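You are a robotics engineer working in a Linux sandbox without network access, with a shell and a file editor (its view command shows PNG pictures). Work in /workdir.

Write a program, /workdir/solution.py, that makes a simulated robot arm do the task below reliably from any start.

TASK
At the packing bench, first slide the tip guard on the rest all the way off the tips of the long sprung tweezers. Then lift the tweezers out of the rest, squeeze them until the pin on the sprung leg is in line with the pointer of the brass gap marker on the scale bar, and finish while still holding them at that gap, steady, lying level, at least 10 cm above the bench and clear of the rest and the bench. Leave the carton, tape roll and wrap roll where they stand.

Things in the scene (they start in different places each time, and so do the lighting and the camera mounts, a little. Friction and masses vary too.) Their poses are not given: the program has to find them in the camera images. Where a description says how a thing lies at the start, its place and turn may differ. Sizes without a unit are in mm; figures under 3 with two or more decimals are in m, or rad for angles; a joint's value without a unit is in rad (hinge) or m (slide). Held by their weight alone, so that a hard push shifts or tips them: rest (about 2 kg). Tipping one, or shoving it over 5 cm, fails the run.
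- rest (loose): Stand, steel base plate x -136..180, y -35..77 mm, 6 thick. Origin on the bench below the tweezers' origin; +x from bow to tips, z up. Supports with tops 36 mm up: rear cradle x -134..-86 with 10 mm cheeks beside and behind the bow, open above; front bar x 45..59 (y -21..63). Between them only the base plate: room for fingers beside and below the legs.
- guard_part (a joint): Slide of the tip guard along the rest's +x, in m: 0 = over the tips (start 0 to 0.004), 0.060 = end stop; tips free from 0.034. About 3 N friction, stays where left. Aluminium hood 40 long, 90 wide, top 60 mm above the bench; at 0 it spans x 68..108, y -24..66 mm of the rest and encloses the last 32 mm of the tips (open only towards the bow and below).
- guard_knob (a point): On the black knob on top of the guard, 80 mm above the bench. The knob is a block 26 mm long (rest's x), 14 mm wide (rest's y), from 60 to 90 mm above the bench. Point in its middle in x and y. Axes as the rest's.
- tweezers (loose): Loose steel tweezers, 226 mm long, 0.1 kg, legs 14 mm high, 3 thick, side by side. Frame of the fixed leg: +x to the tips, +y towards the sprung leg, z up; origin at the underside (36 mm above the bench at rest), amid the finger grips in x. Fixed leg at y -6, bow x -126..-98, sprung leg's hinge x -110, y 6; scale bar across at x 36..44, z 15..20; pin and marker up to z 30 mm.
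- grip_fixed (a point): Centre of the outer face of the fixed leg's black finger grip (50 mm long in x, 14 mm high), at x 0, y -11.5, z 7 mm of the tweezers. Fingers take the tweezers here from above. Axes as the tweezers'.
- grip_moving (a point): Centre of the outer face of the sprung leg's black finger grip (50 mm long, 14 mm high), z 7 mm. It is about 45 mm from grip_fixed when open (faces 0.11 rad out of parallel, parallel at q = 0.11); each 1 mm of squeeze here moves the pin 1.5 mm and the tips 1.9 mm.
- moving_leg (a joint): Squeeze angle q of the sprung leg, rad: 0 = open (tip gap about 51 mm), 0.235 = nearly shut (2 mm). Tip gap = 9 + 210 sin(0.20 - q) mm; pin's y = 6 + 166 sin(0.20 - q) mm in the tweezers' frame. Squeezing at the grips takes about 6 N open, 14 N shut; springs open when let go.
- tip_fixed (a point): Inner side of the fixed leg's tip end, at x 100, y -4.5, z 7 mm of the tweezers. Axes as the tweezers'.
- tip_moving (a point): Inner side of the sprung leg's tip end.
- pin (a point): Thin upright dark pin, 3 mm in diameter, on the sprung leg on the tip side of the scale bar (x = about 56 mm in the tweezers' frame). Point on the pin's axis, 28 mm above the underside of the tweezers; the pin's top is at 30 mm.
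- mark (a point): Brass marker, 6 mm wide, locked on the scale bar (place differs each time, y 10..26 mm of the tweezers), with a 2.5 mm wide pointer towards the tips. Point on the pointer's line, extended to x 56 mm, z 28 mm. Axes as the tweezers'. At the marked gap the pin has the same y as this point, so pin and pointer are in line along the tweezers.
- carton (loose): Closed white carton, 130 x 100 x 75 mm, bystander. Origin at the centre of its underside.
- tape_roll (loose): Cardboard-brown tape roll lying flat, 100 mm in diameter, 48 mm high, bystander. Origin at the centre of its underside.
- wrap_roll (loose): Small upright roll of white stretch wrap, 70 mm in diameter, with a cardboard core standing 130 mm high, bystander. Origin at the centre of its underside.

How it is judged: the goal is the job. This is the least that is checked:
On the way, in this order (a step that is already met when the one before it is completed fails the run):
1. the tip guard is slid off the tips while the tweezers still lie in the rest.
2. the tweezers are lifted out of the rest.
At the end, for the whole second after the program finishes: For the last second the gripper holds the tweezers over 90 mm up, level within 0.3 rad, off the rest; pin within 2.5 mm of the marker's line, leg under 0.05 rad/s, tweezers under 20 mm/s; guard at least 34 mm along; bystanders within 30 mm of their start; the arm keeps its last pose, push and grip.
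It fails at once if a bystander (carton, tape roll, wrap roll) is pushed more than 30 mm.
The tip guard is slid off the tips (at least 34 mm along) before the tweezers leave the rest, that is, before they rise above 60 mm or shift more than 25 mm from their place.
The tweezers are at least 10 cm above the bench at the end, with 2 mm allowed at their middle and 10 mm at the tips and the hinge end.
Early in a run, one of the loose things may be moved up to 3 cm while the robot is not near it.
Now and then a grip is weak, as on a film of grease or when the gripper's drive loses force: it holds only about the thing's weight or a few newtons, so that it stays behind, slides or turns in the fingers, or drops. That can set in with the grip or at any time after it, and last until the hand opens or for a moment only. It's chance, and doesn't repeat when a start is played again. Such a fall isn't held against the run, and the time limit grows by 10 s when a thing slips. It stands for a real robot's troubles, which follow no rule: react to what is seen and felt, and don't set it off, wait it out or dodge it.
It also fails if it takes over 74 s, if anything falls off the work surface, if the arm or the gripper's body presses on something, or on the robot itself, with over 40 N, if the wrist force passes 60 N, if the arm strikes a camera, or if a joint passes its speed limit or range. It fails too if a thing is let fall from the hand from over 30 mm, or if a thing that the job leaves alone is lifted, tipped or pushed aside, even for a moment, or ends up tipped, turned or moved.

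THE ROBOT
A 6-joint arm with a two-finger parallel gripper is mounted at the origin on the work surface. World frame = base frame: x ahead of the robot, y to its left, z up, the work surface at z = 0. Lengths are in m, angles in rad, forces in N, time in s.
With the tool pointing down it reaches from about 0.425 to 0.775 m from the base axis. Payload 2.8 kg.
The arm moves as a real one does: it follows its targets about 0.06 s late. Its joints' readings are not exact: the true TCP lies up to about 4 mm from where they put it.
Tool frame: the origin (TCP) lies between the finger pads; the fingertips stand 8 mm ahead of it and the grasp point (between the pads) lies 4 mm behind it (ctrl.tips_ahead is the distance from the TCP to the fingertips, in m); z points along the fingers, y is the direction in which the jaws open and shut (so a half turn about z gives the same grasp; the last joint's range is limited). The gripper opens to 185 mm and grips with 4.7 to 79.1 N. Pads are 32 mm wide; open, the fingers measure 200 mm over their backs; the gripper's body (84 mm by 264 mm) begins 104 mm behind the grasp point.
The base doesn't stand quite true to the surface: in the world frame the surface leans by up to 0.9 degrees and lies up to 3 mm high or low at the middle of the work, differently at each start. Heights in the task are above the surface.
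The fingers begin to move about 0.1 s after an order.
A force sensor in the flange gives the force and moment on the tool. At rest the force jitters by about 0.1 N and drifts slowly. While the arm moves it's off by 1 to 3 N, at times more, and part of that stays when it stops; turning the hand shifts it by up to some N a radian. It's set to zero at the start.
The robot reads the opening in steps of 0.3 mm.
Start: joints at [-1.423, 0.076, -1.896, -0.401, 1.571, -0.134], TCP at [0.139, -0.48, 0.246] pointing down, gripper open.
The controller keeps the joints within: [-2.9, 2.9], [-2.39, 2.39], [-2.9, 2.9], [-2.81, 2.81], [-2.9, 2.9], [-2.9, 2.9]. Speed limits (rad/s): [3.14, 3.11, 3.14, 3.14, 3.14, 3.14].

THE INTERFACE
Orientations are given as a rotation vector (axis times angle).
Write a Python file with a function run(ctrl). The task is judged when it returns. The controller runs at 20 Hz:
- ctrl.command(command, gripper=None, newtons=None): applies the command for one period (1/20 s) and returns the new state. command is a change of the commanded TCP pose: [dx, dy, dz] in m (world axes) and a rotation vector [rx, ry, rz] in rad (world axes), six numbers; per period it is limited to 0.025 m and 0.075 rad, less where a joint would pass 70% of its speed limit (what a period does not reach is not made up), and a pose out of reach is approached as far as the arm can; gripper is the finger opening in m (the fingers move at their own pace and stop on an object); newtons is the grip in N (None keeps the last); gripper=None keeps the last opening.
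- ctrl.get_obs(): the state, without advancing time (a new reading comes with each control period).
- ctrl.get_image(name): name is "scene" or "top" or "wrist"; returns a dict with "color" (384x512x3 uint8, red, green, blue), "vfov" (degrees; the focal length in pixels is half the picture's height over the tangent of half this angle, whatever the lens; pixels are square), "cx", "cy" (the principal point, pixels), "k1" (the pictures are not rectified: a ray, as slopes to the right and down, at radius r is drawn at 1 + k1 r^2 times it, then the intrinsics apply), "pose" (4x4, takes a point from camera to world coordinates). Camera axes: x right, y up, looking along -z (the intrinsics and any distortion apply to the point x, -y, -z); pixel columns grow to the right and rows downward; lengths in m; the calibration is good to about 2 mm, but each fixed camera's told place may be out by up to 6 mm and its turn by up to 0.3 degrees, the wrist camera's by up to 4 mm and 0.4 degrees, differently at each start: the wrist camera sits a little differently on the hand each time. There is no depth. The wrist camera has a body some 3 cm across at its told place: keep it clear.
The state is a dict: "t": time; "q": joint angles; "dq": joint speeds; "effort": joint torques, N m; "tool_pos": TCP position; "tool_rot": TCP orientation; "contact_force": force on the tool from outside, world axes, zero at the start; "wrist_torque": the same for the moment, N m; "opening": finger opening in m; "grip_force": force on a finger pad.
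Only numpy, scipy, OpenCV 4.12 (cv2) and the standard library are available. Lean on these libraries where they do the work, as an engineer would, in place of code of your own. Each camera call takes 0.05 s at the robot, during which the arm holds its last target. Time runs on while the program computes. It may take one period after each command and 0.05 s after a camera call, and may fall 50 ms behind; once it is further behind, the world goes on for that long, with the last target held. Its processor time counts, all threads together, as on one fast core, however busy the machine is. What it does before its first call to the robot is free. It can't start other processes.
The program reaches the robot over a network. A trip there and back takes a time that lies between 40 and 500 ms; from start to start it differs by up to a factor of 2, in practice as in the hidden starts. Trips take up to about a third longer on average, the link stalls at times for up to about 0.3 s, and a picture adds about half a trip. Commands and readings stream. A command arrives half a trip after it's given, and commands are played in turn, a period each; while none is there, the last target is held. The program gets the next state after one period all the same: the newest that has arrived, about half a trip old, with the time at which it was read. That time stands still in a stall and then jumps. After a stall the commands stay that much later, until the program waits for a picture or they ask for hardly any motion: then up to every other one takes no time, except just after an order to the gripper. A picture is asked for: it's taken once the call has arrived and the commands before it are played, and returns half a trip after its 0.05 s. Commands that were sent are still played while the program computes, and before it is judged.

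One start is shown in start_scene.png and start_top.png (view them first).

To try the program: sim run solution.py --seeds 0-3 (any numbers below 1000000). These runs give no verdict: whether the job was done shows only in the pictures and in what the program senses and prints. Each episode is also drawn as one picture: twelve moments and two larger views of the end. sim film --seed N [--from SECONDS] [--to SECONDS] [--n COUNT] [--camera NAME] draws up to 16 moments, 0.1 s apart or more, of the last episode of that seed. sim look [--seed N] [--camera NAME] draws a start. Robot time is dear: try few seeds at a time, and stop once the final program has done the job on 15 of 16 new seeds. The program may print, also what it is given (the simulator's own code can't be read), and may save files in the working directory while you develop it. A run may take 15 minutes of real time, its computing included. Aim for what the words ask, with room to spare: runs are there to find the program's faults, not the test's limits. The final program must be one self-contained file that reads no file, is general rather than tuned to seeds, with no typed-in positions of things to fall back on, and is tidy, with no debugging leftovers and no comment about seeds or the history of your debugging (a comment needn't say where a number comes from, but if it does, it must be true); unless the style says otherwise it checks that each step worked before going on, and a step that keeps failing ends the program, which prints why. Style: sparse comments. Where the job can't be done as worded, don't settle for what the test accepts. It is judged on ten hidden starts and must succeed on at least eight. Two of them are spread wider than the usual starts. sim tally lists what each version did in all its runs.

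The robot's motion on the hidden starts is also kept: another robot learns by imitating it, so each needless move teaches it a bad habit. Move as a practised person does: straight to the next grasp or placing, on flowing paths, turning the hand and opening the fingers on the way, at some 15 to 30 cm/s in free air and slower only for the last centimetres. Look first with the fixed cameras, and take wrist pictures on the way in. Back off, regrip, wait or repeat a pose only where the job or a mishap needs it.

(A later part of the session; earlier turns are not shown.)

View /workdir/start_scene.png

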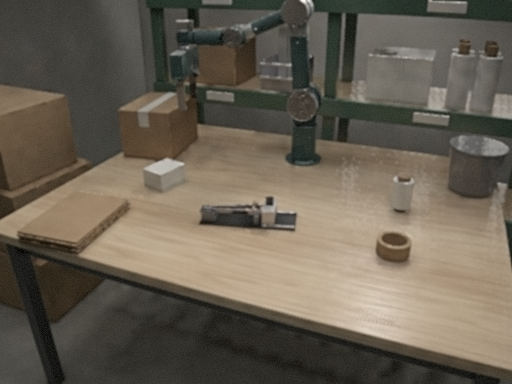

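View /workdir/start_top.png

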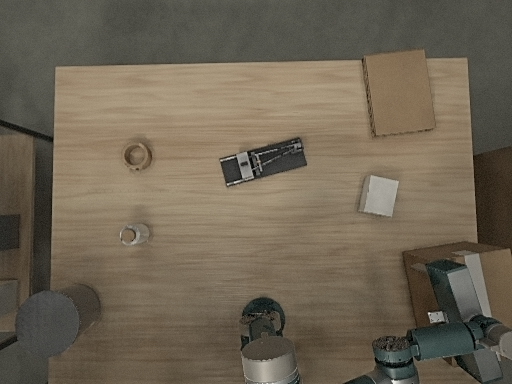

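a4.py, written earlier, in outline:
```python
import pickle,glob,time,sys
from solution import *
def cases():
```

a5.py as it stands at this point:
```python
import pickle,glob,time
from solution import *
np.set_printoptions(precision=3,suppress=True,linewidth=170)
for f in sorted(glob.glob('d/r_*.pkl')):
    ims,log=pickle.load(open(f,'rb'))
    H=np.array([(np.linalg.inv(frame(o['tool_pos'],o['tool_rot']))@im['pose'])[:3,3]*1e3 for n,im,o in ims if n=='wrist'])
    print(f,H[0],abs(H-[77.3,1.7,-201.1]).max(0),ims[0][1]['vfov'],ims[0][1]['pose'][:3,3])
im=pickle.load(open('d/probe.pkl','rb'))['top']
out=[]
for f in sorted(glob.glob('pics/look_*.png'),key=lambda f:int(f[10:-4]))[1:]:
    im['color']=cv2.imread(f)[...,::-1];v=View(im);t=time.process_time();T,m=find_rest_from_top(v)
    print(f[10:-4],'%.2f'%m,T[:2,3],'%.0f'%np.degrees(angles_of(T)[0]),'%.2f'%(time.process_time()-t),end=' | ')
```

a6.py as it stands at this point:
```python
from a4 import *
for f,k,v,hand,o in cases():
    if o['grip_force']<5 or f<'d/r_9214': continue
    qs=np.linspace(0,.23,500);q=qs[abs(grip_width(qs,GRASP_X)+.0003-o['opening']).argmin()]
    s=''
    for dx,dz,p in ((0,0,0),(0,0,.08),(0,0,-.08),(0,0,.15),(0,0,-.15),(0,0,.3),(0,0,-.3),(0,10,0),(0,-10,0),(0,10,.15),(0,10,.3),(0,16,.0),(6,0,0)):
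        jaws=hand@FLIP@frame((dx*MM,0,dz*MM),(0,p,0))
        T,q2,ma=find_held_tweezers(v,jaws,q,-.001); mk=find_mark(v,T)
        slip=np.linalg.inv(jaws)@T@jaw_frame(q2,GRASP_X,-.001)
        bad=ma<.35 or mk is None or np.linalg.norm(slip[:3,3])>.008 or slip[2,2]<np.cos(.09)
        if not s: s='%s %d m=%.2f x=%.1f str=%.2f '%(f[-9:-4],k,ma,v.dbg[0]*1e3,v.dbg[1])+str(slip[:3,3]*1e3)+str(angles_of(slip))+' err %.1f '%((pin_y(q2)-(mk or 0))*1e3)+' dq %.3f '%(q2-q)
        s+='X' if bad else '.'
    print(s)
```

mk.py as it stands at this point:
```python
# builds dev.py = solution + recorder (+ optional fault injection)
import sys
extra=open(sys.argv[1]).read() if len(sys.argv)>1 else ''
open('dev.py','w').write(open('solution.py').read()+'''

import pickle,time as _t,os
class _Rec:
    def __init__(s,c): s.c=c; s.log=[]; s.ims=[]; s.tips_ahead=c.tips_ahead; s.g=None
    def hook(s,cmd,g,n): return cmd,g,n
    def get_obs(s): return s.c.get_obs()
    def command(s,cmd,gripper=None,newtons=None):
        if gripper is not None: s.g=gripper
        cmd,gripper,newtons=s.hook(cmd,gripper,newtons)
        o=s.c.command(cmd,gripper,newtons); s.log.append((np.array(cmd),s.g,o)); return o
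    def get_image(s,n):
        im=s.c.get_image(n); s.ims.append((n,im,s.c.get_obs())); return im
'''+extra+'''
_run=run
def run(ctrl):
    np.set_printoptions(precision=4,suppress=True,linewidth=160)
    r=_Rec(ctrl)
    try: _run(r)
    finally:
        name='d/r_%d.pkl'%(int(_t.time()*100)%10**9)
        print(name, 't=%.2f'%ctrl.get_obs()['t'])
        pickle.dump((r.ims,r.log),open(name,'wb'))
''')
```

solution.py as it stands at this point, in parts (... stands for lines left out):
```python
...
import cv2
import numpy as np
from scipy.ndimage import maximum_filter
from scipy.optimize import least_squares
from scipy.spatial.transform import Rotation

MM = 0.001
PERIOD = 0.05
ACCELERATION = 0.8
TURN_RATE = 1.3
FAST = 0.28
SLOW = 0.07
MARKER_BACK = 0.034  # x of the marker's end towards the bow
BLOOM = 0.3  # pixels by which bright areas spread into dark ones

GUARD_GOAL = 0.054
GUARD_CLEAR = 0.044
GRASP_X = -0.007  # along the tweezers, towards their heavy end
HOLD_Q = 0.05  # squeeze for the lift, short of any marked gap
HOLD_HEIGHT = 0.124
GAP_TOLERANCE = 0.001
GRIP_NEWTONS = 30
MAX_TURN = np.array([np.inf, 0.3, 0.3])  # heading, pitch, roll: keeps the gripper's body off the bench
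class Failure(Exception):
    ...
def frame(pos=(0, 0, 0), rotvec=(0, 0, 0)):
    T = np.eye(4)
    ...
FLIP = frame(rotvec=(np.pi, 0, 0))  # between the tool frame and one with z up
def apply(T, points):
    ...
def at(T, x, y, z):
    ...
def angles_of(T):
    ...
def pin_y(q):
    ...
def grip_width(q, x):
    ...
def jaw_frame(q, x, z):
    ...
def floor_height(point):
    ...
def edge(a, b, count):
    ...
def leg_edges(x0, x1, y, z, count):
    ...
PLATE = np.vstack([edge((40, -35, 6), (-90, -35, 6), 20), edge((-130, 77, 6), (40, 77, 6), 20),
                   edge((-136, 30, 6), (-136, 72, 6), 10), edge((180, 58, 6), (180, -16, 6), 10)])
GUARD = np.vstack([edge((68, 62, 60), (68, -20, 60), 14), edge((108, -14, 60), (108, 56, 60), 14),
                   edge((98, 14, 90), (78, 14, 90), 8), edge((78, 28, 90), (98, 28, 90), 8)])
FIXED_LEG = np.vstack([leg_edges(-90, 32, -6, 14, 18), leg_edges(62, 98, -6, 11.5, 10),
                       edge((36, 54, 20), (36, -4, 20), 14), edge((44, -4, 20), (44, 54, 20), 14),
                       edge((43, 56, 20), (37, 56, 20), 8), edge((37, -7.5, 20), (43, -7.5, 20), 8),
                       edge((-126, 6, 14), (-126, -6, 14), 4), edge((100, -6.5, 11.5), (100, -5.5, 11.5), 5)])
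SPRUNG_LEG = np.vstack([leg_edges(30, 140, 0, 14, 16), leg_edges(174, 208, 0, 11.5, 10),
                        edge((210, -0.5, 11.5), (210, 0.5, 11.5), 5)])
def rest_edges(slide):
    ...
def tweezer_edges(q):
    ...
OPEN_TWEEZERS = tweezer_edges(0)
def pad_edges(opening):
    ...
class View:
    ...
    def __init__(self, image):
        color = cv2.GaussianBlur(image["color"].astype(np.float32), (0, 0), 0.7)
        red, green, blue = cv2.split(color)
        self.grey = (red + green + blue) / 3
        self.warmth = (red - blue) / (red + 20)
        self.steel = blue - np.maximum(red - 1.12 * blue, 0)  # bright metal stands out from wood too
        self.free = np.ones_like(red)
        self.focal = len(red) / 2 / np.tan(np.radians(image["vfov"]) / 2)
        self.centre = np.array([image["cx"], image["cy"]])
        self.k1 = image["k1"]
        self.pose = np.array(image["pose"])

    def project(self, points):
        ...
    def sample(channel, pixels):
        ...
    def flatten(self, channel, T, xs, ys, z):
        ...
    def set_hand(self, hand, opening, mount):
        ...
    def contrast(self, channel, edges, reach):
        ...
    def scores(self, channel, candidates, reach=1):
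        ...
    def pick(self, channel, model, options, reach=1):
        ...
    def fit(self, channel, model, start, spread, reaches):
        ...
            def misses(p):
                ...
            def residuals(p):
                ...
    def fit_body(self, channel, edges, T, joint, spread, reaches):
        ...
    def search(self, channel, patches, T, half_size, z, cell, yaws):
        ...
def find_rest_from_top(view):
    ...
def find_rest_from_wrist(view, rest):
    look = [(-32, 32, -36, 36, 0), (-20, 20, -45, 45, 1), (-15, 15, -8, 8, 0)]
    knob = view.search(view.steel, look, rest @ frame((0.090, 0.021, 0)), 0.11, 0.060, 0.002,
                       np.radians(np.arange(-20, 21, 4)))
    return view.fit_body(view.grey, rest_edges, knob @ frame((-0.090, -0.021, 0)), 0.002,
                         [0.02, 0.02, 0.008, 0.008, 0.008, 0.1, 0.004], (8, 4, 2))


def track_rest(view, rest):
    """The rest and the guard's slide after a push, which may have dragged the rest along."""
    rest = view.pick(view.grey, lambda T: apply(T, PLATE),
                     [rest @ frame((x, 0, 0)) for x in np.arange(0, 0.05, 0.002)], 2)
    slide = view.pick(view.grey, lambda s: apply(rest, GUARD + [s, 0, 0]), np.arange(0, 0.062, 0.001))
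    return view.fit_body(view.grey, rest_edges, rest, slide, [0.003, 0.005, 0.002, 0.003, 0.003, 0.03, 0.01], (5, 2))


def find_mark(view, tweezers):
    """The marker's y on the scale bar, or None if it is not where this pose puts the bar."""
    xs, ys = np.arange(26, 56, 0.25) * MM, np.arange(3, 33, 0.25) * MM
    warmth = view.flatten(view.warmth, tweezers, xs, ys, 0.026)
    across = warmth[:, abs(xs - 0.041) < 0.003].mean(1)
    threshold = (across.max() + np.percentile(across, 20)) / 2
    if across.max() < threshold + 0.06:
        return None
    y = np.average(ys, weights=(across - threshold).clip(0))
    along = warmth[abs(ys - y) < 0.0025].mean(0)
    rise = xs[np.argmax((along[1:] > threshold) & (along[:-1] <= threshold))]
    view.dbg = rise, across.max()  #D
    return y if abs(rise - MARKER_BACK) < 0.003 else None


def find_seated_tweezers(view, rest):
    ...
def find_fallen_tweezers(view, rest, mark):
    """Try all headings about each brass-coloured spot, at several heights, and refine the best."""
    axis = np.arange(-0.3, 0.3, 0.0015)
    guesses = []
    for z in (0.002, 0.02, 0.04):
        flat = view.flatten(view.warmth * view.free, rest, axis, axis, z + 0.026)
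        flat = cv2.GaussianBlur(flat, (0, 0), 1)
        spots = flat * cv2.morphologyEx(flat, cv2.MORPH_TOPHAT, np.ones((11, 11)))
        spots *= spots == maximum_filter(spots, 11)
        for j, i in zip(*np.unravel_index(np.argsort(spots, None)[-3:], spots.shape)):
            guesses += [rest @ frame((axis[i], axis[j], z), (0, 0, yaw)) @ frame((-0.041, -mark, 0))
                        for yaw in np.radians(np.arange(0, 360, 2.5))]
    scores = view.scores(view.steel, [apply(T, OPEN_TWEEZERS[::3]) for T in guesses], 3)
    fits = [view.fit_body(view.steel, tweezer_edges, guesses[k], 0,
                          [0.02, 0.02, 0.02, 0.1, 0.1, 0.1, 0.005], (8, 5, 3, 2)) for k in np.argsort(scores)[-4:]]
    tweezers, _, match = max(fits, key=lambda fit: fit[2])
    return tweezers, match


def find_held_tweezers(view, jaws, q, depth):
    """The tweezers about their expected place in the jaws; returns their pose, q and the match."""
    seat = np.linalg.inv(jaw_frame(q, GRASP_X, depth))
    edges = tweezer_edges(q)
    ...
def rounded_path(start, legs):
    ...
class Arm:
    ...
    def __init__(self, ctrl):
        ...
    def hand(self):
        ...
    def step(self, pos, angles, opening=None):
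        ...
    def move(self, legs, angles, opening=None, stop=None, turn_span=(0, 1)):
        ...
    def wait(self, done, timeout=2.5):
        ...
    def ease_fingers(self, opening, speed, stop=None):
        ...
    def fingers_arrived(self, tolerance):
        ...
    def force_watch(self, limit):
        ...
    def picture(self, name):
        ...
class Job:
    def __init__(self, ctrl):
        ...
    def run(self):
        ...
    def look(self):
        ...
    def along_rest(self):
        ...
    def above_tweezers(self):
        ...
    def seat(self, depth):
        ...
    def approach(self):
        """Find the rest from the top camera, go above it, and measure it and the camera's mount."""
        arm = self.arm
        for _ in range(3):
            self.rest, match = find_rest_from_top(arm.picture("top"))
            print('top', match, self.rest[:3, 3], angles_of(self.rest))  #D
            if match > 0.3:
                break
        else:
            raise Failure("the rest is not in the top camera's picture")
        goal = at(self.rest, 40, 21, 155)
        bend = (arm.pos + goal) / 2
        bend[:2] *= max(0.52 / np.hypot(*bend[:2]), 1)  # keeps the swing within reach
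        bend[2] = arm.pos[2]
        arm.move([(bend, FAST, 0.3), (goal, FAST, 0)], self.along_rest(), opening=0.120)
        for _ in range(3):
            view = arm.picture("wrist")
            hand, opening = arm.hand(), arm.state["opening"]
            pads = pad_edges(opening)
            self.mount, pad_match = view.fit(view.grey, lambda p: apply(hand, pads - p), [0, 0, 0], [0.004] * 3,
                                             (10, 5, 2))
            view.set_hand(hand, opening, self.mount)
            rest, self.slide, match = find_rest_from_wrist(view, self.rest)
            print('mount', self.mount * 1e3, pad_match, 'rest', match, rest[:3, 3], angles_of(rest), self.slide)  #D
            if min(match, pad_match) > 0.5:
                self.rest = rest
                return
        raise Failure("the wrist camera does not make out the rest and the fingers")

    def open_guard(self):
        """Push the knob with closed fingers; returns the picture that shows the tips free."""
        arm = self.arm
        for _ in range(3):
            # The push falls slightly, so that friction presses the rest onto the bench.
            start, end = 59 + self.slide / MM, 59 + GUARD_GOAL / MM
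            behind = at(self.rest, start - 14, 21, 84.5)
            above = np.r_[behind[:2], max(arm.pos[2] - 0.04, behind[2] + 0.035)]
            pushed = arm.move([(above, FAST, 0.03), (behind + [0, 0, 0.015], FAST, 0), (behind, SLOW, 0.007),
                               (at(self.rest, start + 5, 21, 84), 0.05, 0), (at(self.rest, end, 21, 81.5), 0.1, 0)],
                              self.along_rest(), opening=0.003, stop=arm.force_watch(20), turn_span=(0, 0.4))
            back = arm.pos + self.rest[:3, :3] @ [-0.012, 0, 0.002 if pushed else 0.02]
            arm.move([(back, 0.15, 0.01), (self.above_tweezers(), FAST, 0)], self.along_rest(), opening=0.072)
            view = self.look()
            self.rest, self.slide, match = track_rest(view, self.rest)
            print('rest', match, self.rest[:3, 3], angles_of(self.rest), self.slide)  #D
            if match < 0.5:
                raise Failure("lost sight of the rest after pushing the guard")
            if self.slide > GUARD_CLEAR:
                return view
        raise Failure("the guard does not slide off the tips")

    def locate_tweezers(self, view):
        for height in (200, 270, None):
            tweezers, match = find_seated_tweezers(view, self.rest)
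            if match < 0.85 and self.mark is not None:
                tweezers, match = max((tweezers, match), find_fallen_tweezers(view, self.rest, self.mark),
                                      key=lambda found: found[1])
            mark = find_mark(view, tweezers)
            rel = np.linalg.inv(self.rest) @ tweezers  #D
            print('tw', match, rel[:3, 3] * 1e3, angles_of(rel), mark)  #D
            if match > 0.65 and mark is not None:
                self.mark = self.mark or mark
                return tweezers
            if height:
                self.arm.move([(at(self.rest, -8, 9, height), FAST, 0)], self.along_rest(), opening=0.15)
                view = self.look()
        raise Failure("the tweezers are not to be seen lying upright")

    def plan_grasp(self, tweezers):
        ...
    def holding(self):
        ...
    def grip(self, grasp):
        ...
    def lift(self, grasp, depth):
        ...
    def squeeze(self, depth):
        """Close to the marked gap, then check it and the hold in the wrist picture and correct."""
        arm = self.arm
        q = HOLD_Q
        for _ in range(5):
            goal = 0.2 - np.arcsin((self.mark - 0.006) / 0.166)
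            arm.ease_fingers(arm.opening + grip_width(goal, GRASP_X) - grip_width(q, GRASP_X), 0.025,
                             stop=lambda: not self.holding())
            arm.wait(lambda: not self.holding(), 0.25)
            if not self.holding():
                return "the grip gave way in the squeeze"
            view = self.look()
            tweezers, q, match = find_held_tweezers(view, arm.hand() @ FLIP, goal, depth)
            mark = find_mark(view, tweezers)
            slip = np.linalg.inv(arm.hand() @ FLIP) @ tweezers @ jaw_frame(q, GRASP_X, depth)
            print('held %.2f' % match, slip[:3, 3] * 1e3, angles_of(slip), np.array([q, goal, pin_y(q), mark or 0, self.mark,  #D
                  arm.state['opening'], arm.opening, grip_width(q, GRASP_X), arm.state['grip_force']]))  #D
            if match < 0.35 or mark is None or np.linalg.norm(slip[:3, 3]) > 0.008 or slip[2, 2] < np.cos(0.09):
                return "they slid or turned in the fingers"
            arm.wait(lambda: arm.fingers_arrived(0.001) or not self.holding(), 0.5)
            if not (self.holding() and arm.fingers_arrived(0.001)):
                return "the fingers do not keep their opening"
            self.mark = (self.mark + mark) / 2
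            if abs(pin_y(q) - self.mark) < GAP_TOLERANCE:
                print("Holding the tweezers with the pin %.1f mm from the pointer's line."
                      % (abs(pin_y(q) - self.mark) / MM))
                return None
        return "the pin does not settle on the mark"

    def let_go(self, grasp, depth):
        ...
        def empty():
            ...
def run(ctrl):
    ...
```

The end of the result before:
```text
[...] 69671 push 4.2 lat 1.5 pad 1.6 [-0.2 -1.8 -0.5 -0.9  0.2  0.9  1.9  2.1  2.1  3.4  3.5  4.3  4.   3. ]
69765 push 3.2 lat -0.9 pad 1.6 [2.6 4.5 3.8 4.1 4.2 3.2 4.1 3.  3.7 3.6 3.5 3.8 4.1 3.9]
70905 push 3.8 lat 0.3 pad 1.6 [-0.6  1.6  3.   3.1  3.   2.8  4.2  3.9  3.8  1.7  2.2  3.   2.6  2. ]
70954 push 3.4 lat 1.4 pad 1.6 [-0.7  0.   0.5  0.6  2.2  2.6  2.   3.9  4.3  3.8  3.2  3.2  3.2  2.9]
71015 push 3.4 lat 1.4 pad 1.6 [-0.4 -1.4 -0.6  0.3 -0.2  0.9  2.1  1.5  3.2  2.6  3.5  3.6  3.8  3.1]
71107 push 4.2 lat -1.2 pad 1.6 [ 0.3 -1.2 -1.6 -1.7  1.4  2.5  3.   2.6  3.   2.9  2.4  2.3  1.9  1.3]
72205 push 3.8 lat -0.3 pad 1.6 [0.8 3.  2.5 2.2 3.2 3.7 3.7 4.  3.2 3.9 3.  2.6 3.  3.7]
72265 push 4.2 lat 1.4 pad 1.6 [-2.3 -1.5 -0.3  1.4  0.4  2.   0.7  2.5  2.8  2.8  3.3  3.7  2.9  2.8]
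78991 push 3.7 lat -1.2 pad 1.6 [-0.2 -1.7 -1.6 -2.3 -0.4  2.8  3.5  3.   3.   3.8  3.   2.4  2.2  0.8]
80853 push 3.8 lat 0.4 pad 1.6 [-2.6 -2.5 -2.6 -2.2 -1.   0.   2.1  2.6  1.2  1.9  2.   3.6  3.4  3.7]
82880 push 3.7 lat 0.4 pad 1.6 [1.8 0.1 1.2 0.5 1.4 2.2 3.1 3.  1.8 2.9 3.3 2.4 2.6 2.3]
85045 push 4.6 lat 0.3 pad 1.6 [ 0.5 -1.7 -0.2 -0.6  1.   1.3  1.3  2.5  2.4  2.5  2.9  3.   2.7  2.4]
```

```bash
cd /workdir; python3 - <<'E'
s=open('solution.py').read()
def rep(a,b):
    global s
    assert s.count(a)==1,a
    s=s.replace(a,b)
def between(a,b,new):
    global s
    i=s.index(a);j=s.index(b,i);s=s[:i]+new+s[j:]
rep("        self.grey = (red + green + blue) / 3\n","        self.light = green + (red - blue).clip(0)  # wood stands out from glossy dark steel too\n")
s=s.replace("view.grey","view.light")
between("def track_rest","def find_mark",'''def track_rest(view, rest):
    """The rest and the guard's slide after a push; the tweezers show if the rest was dragged along."""
    dragged = view.pick(view.steel, lambda x: apply(rest, OPEN_TWEEZERS + [x, 0, 0.036]),
                        np.arange(-0.006, 0.056, 0.002), 2)
    rest = rest @ frame((dragged if dragged > 0.007 else 0, 0, 0))
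    slide = view.pick(view.light, lambda s: apply(rest, GUARD + [s, 0, 0]), np.arange(0, 0.062, 0.001))
    return view.fit_body(view.light, rest_edges, rest, slide, [0.001, 0.005, 0.002, 0.003, 0.003, 0.03, 0.01], (5, 2))


''')
rep('''    tweezers, _, match = max(fits, key=lambda fit: fit[2])
    return tweezers, match
''','''    tweezers, _, match = max(fits, key=lambda fit: fit[2])
    local = np.linalg.inv(rest) @ tweezers
    if local[2, 3] < 0.004:  # flat on the bench, which gives the height better than the picture does
        flat = rest @ frame((*local[:2, 3], 0), (0, 0, angles_of(local)[0]))
        tweezers, _, match = view.fit_body(view.steel, tweezer_edges, flat, 0,
                                           [0.01, 0.01, 0.0002, 0.002, 0.002, 0.05, 0.005], (6, 3, 2))
    return tweezers, match
''')
rep('''            mark = find_mark(view, tweezers)
            rel''','''            mark = self.mark or find_mark(view, tweezers)
            rel''')
rep("self.mark = self.mark or mark","self.mark = mark")
rep('''        arm = self.arm
        for _ in range(3):
            # The push''','''        arm = self.arm
        place = self.rest[:3, 3].copy()
        for _ in range(3):
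            # The push''')
rep('''                return view
        raise Failure("the guard''','''                return view
            if np.linalg.norm(self.rest[:3, 3] - place) > 0.015:
                raise Failure("the guard sticks and takes the rest along")
        raise Failure("the guard''')
open('solution.py','w').write(s)
E
sed -i 's/v\.grey/v.light/' a4.py; cat > a10.py <<'E'
from a4 import *
np.set_printoptions(precision=1,suppress=True,linewidth=200)
for f in sorted(glob.glob('d/r_*.pkl')):
    ims,log=pickle.load(open(f,'rb'))
    R0,m0=find_rest_from_top(View(ims[0][1]))
    v=View(ims[1][1]);o=ims[1][2];hand=frame(o['tool_pos'],o['tool_rot']);pads=pad_edges(o['opening'])
    m,mp=v.fit(v.light,lambda p:apply(hand,pads-p),[0,0,0],[.004]*3,(10,5,2));v.set_hand(hand,o['opening'],m)
    R1,s1,m1=find_rest_from_wrist(v,R0)
    worst=0
    for d in ((.035,0,.15),(-.035,0,-.15),(0,.035,-.15),(0,-.035,.15)):
        worst=max(worst,np.linalg.norm(at(find_rest_from_wrist(v,R0@frame((d[0],d[1],0),(0,0,d[2])))[0],88,21,80)-at(R1,88,21,80)))
    T1,t1=find_seated_tweezers(v,R1)
    v=View(ims[2][1]);o=ims[2][2];v.set_hand(frame(o['tool_pos'],o['tool_rot']),o['opening'],m)
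    R2,s2,m2=track_rest(v,R1);T2,t2=find_seated_tweezers(v,R2)
    I=np.linalg.inv
    print(f[-9:-4],'%.2f %.2f %.2f %.2f %.2f'%(m0,mp,m1,m2,t2),m*1e3,'s %.1f %.1f'%(s1*1e3,s2*1e3),'dR',(I(R1)@R2)[:3,3]*1e3,'dT %.1f'%((I(R1)@T2-I(R1)@T1)[0,3]*1e3),'T',(I(R2)@T2)[:3,3]*1e3,'worst %.1f'%(worst*1e3),find_mark(v,T2) and '%.1f'%(v.dbg[0]*1e3))
E
python3 a10.py; python3 a5.py | tail -1
```

```text
86926 1.00 1.00 1.00 1.00 0.85 [ 0.6 -1.   3.1] s 3.2 21.4 dR [35.7  1.3 -1.5] dT 35.0 T [-1.3  0.1 37.4] worst 0.3 32.2
87041 1.00 1.00 1.00 0.96 0.99 [ 0.2 -0.6 -2.4] s 4.5 53.6 dR [ 0.   0.2 -0.2] dT -0.1 T [ 1.6  0.1 36.1] worst 0.1 33.0
16239 1.00 1.00 0.99 1.00 0.96 [ 0.9 -0.7  2.8] s 3.0 53.9 dR [0.6 0.2 0.2] dT -0.3 T [-2.   0.  36.8] worst 0.0 32.5
16305 1.00 1.00 1.00 1.00 0.99 [ 0.6 -0.4 -2.2] s 4.7 54.5 dR [ 0.4  0.6 -0.4] dT -0.5 T [ 1.1 -0.  36.4] worst 0.1 33.0
16320 1.00 1.00 1.00 1.00 0.98 [-2.1 -1.4 -0.7] s 0.1 54.7 dR [ 1.2  0.3 -1.3] dT -0.3 T [-2.9  0.  38.3] worst 0.0 32.2
21673 0.95 1.00 0.99 1.00 0.97 [ 1.6 -1.3  3. ] s 3.3 54.8 dR [ 0.3  0.4 -0.1] dT -0.4 T [ 2.2  0.4 36.1] worst 0.1 33.5
24158 0.99 1.00 0.86 0.95 0.92 [1.2 0.6 1.5] s 1.8 54.6 dR [-0.5  0.8  3. ] dT 0.9 T [-1.4  0.6 36.2] worst 0.1 31.8
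25566 0.93 1.00 1.00 1.00 0.95 [1.7 1.5 0.4] s 1.1 54.1 dR [0.1 0.4 0.7] dT -0.1 T [ 2.   0.2 36.9] worst 0.1 32.8
47884 0.95 1.00 1.00 1.00 0.98 [ 1.3 -1.5  2.9] s 3.6 53.9 dR [ 0.4  0.5 -0.5] dT -0.4 T [ 2.4  0.4 35.9] worst 0.1 33.0
49800 0.99 1.00 0.88 1.00 0.94 [1.4 0.9 1.5] s 3.5 54.0 dR [ 1.6  0.1 -3.2] dT -0.9 T [-1.9  0.5 35.5] worst 0.7 32.0
52679 1.00 1.00 1.00 1.00 0.96 [ 0.3 -1.9  0.7] s 0.5 54.7 dR [0.1 0.3 0.1] dT -0.4 T [ 1.   0.8 37.1] worst 0.0 32.2
54799 1.00 1.00 1.00 1.00 0.97 [ 0.8 -1.2  1. ] s 1.7 54.6 dR [ 0.7  0.1 -0.7] dT -0.4 T [-1.8  0.9 36.8] worst 0.0 33.0
54841 1.00 1.00 0.99 0.87 0.98 [ 2.9 -0.4 -1. ] s 1.1 54.8 dR [ 0.9  0.5 -1.6] dT -0.4 T [-1.  1. 36.] worst 0.1 33.2
54853 0.94 1.00 0.86 0.95 0.93 [ 1.6  1.  -1.5] s 1.9 53.3 dR [ 1.4  0.1 -2.6] dT -1.0 T [-1.2 -0.3 35.3] worst 0.1 33.2
56015 1.00 1.00 0.99 0.98 0.97 [ 2.5  1.2 -0.6] s 3.8 53.4 dR [ 0.7  0.1 -0.9] dT -0.3 T [ 0.7  1.2 36.2] worst 0.1 32.8
56040 1.00 1.00 1.00 1.00 0.98 [-2.  -1.5  0.2] s 2.2 54.6 dR [ 1.   0.1 -0.7] dT -0.4 T [-2.7  0.4 35.8] worst 0.0 33.5
56066 1.00 1.00 1.00 1.00 0.97 [ 2.5 -4.3  0.1] s 3.4 54.7 dR [ 0.5  0.7 -0.6] dT -0.2 T [ 1.   0.1 37.4] worst 0.0 32.0
56390 0.93 1.00 0.90 0.95 0.96 [ 1.4  0.7 -0.2] s 2.7 53.6 dR [ 0.9  0.3 -0.9] dT -0.2 T [-1.7 -0.8 35. ] worst 0.1 33.2
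57359 1.00 1.00 1.00 1.00 0.96 [-0.7  1.5 -0.8] s 3.1 54.9 dR [ 0.5  0.8 -0.6] dT -0.4 T [-2.   1.  36.3] worst 0.2 32.5
69563 1.00 1.00 1.00 1.00 0.97 [ 3.9  0.3 -0.1] s 2.0 53.6 dR [ 1.   0.5 -1.2] dT -0.2 T [-0.6  0.1 36.2] worst 0.1 31.8
69621 0.90 1.00 0.97 0.98 0.97 [ 2.1 -0.6 -3.7] s 3.6 54.7 dR [ 0.6  0.3 -0.9] dT -0.6 T [-0.8  1.3 36.7] worst 0.0 32.2
69671 0.96 0.97 0.98 0.91 0.94 [ 0.   0.8 -1.2] s 0.5 54.5 dR [ 0.5  0.6 -1. ] dT -0.3 T [-0.4  0.5 36.8] worst 0.0 33.8
69765 0.89 0.88 1.00 1.00 0.96 [ 1.   0.3 -1.4] s 3.6 54.1 dR [ 1.1  0.1 -1.1] dT -0.3 T [-0.4  0.6 36.4] worst 0.0 33.5
70905 1.00 1.00 0.99 0.97 0.94 [ 1.6  0.7 -0.6] s 3.6 54.4 dR [ 0.5  0.5 -0. ] dT -0.3 T [-2.5 -0.9 35.7] worst 0.0 31.8
70954 0.99 1.00 0.91 1.00 0.90 [-1.8  2.2  1.5] s 1.8 54.8 dR [ 0.6  0.4 -0.5] dT -0.2 T [-0.8 -1.1 35.5] worst 0.0 32.0
71015 0.92 1.00 0.90 0.96 0.88 [-2.5  2.8  0.6] s 3.5 53.8 dR [ 1.3 -0.1 -2. ] dT -1.0 T [ 0.7 -0.8 35.4] worst 0.2 33.2
71107 1.00 1.00 1.00 1.00 0.96 [-0.7 -0.2 -1.2] s 3.2 54.1 dR [ 0.9  0.7 -1. ] dT -0.3 T [ 0.9 -0.1 36.4] worst 0.1 33.5
72205 1.00 1.00 0.99 1.00 0.97 [-0.8 -1.5  1.8] s 0.6 54.8 dR [ 0.7  0.2 -0.2] dT -0.5 T [ 0.2  1.1 36. ] worst 0.1 33.0
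72265 0.93 1.00 0.98 1.00 0.96 [0.9 0.3 2.5] s 1.0 54.4 dR [0.2 0.5 0.4] dT -0.6 T [-1.3  0.1 36.3] worst 0.0 32.5
78991 1.00 0.93 1.00 1.00 0.97 [ 2.3 -1.7 -0.1] s 2.4 54.9 dR [ 0.6  0.2 -0.8] dT -0.8 T [ 0.2  1.1 35.6] worst 0.2 32.8
80853 1.00 1.00 0.87 0.95 0.98 [ 2.1  0.4 -0.6] s -0.3 53.6 dR [0.4 0.1 0.4] dT -0.2 T [ 0.7  0.4 35.8] worst 0.1 33.5
82880 0.97 1.00 0.90 0.94 0.94 [ 4.9  0.  -0.4] s 3.4 54.5 dR [ 1.1  0.3 -1.4] dT -0.5 T [-2.   0.2 36. ] worst 0.1 33.2
85045 1.00 1.00 1.00 1.00 0.91 [-1.  -1.8  0. ] s 0.9 55.3 dR [0.  0.4 1.2] dT -0.2 T [ 1.3 -0.9 36. ] worst 0.1 32.5
2 0.96 [0.541 0.015] 95 0.04 | 3 1.00 [ 0.507 -0.014] 51 0.04 | 4 1.00 [ 0.511 -0.042] 79 0.04 | 5 1.00 [0.57  0.074] 67 0.04 | 6 0.91 [0.519 0.156] 106 0.04 | 7 0.76 [ 0.517 -0.029] 75 0.04 | 8 0.99 [0.556 0.151] 87 0.04 | 9 0.79 [0.506 0.072] 108 0.05 | 10 1.00 [ 0.62  -0.043] 128 0.04 | 11 0.99 [ 0.542 -0.053] 61 0.04 | 12 1.00 [0.454 0.041] 87 0.04 | 13 0.93 [0.562 0.175] 73 0.05 | 14 1.00 [0.473 0.086] 102 0.05 | 15 0.97 [ 0.538 -0.015] 43 0.05 | 16 0.72 [ 0.642 -0.072] 115 0.05 | 17 1.00 [0.518 0.027] 101 0.05 | 18 0.94 [ 0.454 -0.192] 75 0.06 | 19 0.88 [0.504 0.024] 76 0.05 | 20 0.68 [0.611 0.039] 79 0.04 | 21 1.00 [ 0.636 -0.142] 105 0.04 | 22 0.92 [ 0.652 -0.117] 85 0.05 | 23 0.77 [0.595 0.091] 88 0.06 | 24 0.85 [0.516 0.169] 98 0.06 | 25 0.98 [0.589 0.032] 106 0.05 | 26 1.00 [ 0.438 -0.191] 74 0.05 | 27 1.00 [0.524 0.052] 58 0.06 | 28 1.00 [ 0.501 -0.085] 99 0.06 | 29 0.67 [ 0.56 -0.24] 69 0.05 | 30 0.59 [ 0.673 -0.066] 105 0.05 | 31 0.71 [0.486 0.16 ] 128 0.05 | 32 0.91 [ 0.439 -0.06 ] 66 0.06 | 33 0.97 [0.599 0.091] 63 0.05 | 34 0.71 [ 0.64 -0.  ] 88 0.06 | 35 0.99 [ 0.602 -0.134] 110 0.05 | 36 1.00 [ 0.565 -0.033] 79 0.06 | 37 1.00 [ 0.525 -0.026] 60 0.05 | 38 1.00 [ 0.563 -0.053] 95 0.05 | 39 0.80 [0.639 0.015] 118 0.05 | 40 1.00 [ 0.666 -0.037] 87 0.05 | 41 0.93 [0.51 0.18] 143 0.05 | 42 0.99 [ 0.564 -0.148] 110 0.06 | 43 0.98 [ 0.589 -0.088] 72 0.05 | 44 1.00 [ 0.457 -0.219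] 99 0.05 | 45 1.00 [ 0.427 -0.211] 72 0.05 | 46 1.00 [0.657 0.013] 83 0.05 | 47 0.89 [ 0.491 -0.027] 94 0.05 | 48 1.00 [0.49  0.068] 125 0.05 | 49 1.00 [0.599 0.006] 111 0.06 | 50 1.00 [ 0.654 -0.037] 115 0.05 | 51 0.74 [ 0.596 -0.171] 81 0.06 | 52 1.00 [ 0.48  -0.176] 85 0.05 | 53 0.90 [0.648 0.16 ] 114 0.06 | 54 0.98 [ 0.598 -0.12 ] 72 0.05 |
```

```bash
cd /workdir; python3 - <<'E'
s=open('solution.py').read()
def rep(a,b):
    global s
    assert s.count(a)==1,a
    s=s.replace(a,b)
rep("slide, [0.001, 0.005, 0.002,","slide, [0.003, 0.005, 0.001,")
rep("MARKER_BACK = 0.034 ","MARKER_BACK = 0.0337 ")
rep("def find_mark(view, tweezers):","def find_mark(view, tweezers, tolerance=0.003):")
rep("abs(rise - MARKER_BACK) < 0.003","abs(rise - MARKER_BACK) < tolerance")
rep("self.mark or find_mark(view, tweezers)","self.mark or find_mark(view, tweezers, 0.006)")
open('solution.py','w').write(s)
E
python3 a10.py | cut -c1-150 | awk 'NR%3==1'; python3 a6.py | cut -c1-34,80-; echo '[{"off":[-0.032,0.0,-0.1],"pitch":-0.25},{"drop":[0,-0.085,-0.3]},{"drop":[0.01,0.045,0.15]}]' > plan.json; python3 mk.py inj2.py; for s in 301 302 304; do sim run dev.py --seeds $s; done
```

```text
86926 1.00 1.00 1.00 1.00 0.84 [ 0.6 -1.   3.1] s 3.2 19.6 dR [37.2  1.3 -0.1] dT 35.1 T [-2.8  0.1 37. ] worst 0.3 32.2
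16305 1.00 1.00 1.00 1.00 0.99 [ 0.6 -0.4 -2.2] s 4.7 54.1 dR [ 0.7  0.6 -0. ] dT -0.4 T [ 0.8  0.  36.4] worst 0.1 33.0
24158 0.99 1.00 0.86 0.89 0.93 [1.2 0.6 1.5] s 1.8 56.6 dR [-2.   0.7  0.6] dT 1.0 T [ 0.2  0.7 37.8] worst 0.1 31.8
49800 0.99 1.00 0.88 0.93 0.98 [1.4 0.9 1.5] s 3.5 50.7 dR [ 4.3  0.3 -0.6] dT -0.9 T [-4.6  0.4 34.1] worst 0.7 32.0
54841 1.00 1.00 0.99 0.95 0.98 [ 2.9 -0.4 -1. ] s 1.1 52.6 dR [ 2.7  0.5 -0.1] dT -0.4 T [-2.8  1.1 35. ] worst 0.1 33.2
56040 1.00 1.00 1.00 1.00 0.97 [-2.  -1.5  0.2] s 2.2 53.7 dR [1.6 0.2 0.1] dT -0.4 T [-3.3  0.4 35.4] worst 0.0 33.5
57359 1.00 1.00 1.00 1.00 0.96 [-0.7  1.5 -0.8] s 3.1 54.3 dR [ 1.   0.8 -0.1] dT -0.4 T [-2.5  1.  36. ] worst 0.2 32.5
69671 0.96 0.97 0.98 0.95 0.94 [ 0.   0.8 -1.2] s 0.5 53.6 dR [ 1.2  0.6 -0.1] dT -0.4 T [-1.1  0.5 36.1] worst 0.0 33.8
70954 0.99 1.00 0.91 1.00 0.90 [-1.8  2.2  1.5] s 1.8 54.3 dR [ 0.9  0.3 -0. ] dT -0.2 T [-1.1 -1.  35.4] worst 0.0 32.0
72205 1.00 1.00 0.99 1.00 0.98 [-0.8 -1.5  1.8] s 0.6 54.5 dR [0.9 0.2 0.1] dT -0.5 T [-0.1  1.1 35.8] worst 0.1 33.0
80853 1.00 1.00 0.87 0.95 0.98 [ 2.1  0.4 -0.6] s -0.3 52.9 dR [1.1 0.1 0.2] dT -0.2 T [-0.   0.4 36. ] worst 0.1 33.5
16239 2 m=0.74 x=33.8 str=0.43 [-0 1.0  dq 0.001 .X.XXXXX.XXXX
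16305 2 m=0.91 x=34.0 str=0.42 [-0 -0.0  dq 0.003 ...XXXX.XXXXX
16320 2 m=0.76 x=33.5 str=0.45 [0..1  dq -0.001 .X.XXXX.XXXXX
21673 3 m=0.90 x=34.2 str=0.44 [-0 1.1  dq -0.001 ..XXXXX.XXXXX
21673 4 m=0.89 x=34.0 str=0.44 [-1 0.3  dq -0.001 ..XXXXX.XXXXX
21673 6 m=0.88 x=34.0 str=0.44 [-1 1.0  dq -0.000 ...XXXX.XXXXX
24158 3 m=0.68 x=33.8 str=0.42 [-0 -0.0  dq 0.000 ...XXXX.XXXXX
24158 5 m=0.32 x=34.0 str=0.46 [ 2 14.0  dq -0.003 X.X.X.XXX..X.
25566 3 m=0.83 x=34.2 str=0.42 [-0 -0.8  dq 0.001 ...XXXX.XXXXX
47884 3 m=0.92 x=34.2 str=0.44 [-1 0.6  dq -0.001 ..XXXXXXXXXXX
49800 3 m=0.73 x=33.8 str=0.43 [-0 0.1  dq -0.001 ...XXXXXXXXXX
52679 2 m=0.76 x=33.5 str=0.41 [-1 -0.2  dq 0.001 ...XXXX..XXXX
52679 4 m=0.76 x=33.5 str=0.40 [-1 -0.2  dq 0.000 ...XXXX..XXXX
52679 6 m=0.82 x=33.5 str=0.41 [-0 -0.4  dq 0.002 ...XXXXX.XXXX
54799 2 m=0.78 x=33.2 str=0.41 [-0 0.7  dq -0.001 ...XXXXX.XXXX
54841 2 m=0.62 x=32.8 str=0.42 [-0 -0.1  dq -0.004 ...XXXX...XXX
54853 2 m=0.71 x=33.8 str=0.42 [-2 0.5  dq -0.000 ..X.XXX...X.X
56015 2 m=0.58 x=34.8 str=0.38 [-0 -0.7  dq 0.003 ....XXXXX.XXX
56040 2 m=0.78 x=34.2 str=0.43 [-0 -0.2  dq 0.001 ...XXXX..XXXX
56066 2 m=0.87 x=33.2 str=0.45 [-0 0.7  dq -0.003 ...XXXXX..XXX
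56390 2 m=0.68 x=34.5 str=0.42 [-1 0.6  dq -0.000 ...XXXX..XXXX
56390 4 m=0.71 x=33.2 str=0.41 [-1 0.7  dq -0.003 ...XXXX..XX.X
56390 6 m=0.71 x=34.5 str=0.42 [-1 0.9  dq -0.002 ...X.XX...XXX
57359 2 m=0.77 x=33.8 str=0.42 [-0 -0.4  dq -0.003 ...XXXXXX.XXX
69563 2 m=0.79 x=33.5 str=0.44 [ 0 -0.9  dq -0.000 ...XXXXX.XXXX
69621 2 m=0.91 x=33.5 str=0.41 [-0 -1.1  dq 0.001 ...XXXXXXXXXX
69671 2 m=0.54 x=34.8 str=0.44 [-0 -0.2  dq -0.001 ...X.XX...XXX
69765 2 m=0.55 x=36.0 str=0.45 [-0 -2.0  dq 0.006 ...XXXX..XXXX
69765 3 m=0.59 x=32.2 str=0.44 [ 0 -0.3  dq -0.004 ...XXXX..XXXX
70905 2 m=0.68 x=33.5 str=0.43 [ 0 -0.6  dq 0.001 ...XXXXXXXXXX
70954 2 m=0.64 x=33.5 str=0.46 [-0 -0.4  dq -0.002 ...XXXXXXXXXX
71015 2 m=0.64 x=33.8 str=0.45 [-0 -1.2  dq 0.002 ..XXXXXXXXXXX
71107 2 m=0.55 x=34.8 str=0.38 [-0 -1.0  dq 0.001 ....XXX...XXX
72205 2 m=0.60 x=34.5 str=0.40 [-0 -0.1  dq -0.001 ...X.XXX.XXXX
72265 2 m=0.74 x=34.0 str=0.44 [-0 -0.4  dq 0.003 ...XXXXXXXXXX
78991 2 m=0.32 x=50.2 str=0.17 [-4 17.2  dq 0.006 XXXXXX.XXXXXX
78991 4 m=0.71 x=33.8 str=0.39 [-0 0.6  dq -0.006 .X.XXXXX.XXXX
85045 3 m=0.67 x=33.2 str=0.43 [-0 0.2  dq 0.003 ...XXXX.XXXXX
seed 301: ran (17.54 s)
  peaks (forces smoothed over 0.04 s; joint_speed as a share of its limit): {'wrist_N': 6.06, 'joint_speed': 0.43}
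  printed:
    {'off': [-0.032, 0.0, -0.1], 'pitch': -0.25}
    top 1.0 [ 0.6141 -0.1197  0.0002] [ 2.2614 -0.      0.    ]
    mount [ 2.0539  0.3896 -0.5673] 1.0 rest 0.8725490196078431 [ 0.5905 -0.0856 -0.0058] [2.3745 0.0006 0.004 ] -0.0003632306048612633
    rest 0.9516129032258065 [ 0.5897 -0.085  -0.0056] [2.3767 0.0007 0.0047] 0.05283884820055163
    tw 0.9753086419753086 [-0.0262  0.4235 35.8862] [ 0.0011 -0.0004 -0.0011] 0.019071996351001173
    held 0.38 [-0.989   0.3173  1.6094] [ 0.0077 -0.0284  0.0006] [ 0.1284  0.1212  0.0179  0.      0.0191  0.0322  0.0318  0.0311 10.7659]
    Taking the tweezers again: they slid or turned in the fingers
    tw 0.9876543209876543 [ 4.0432  1.9718 35.9276] [-0.0329  0.0014 -0.0004] 0.019071996351001173
    held 0.69 [-0.5351  0.6853 -1.3014] [-0.0198 -0.0642 -0.0007] [ 0.1226  0.1212  0.0188  0.02    0.0191  0.0322  0.0318  0.0317 10.739 ]
    Holding the tweezers with the pin 0.7 mm from the pointer's line.
    d/r_921497955.pkl t=16.18
seed 301 drawn, picture: /workdir/pics/film_37_301.png
1 run
seed 302: ran (13.28 s, 0.25 s of it while the program computed)
  peaks (forces smoothed over 0.04 s; joint_speed as a share of its limit): {'wrist_N': 4.78, 'joint_speed': 0.36}
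  printed:
    {'drop': [0, -0.085, -0.3]}
    top 0.9711538461538461 [ 0.6168 -0.1013  0.0001] [ 1.3634  0.     -0.    ]
    mount [ 4.8057  0.0345 -0.4884] 1.0 rest 0.9787234042553191 [ 0.6137 -0.0969  0.0002] [ 1.3758  0.0027 -0.0036] 0.0037085882382773237
    rest 0.967741935483871 [ 0.6141 -0.0944  0.0001] [ 1.3751  0.0025 -0.0039] 0.052262899039881926
    tw 0.9444444444444444 [-3.5601  0.1571 35.0639] [-0.0065  0.0014 -0.0003] 0.0255593655197398
    Taking the tweezers again: dropped
    tw 0.918918918918919 [ -1.5936 -80.2753  -0.0033] [-0.2243  0.0001 -0.0002] 0.0255593655197398
    Stopped: the tweezers lie where the fingers cannot get round them
    d/r_921499601.pkl t=11.94
seed 302 drawn, picture: /workdir/pics/film_38_302.png
1 run
seed 304: ran (13.93 s, 0.25 s of it while the program computed)
  peaks (forces smoothed over 0.04 s; joint_speed as a share of its limit): {'wrist_N': 6.22, 'joint_speed': 0.35}
  printed:
    {'drop': [0.01, 0.045, 0.15]}
    top 1.0 [0.4675 0.0216 0.0001] [ 1.6183 -0.      0.    ]
    mount [-1.9385  0.8208 -0.5622] 0.9 rest 0.9777777777777777 [ 0.4666  0.0195 -0.0019] [1.6336 0.0007 0.0005] 0.0014928226869859761
    rest 0.9649122807017544 [ 0.4659  0.0222 -0.0019] [1.6333 0.0004 0.0007] 0.052631050258316374
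    tw 0.9876543209876543 [-3.7638  0.3349 35.7035] [-0.0023  0.0017  0.    ] 0.010921456919765529
    Taking the tweezers again: dropped
    tw 0.8120805369127517 [ 0.9253 77.8602  0.0057] [ 0.0416  0.0002 -0.0002] 0.010921456919765529
    Stopped: the tweezers lie where the fingers cannot get round them
    d/r_921501421.pkl t=12.57
seed 304 drawn, picture: /workdir/pics/film_39_304.png
1 run
```

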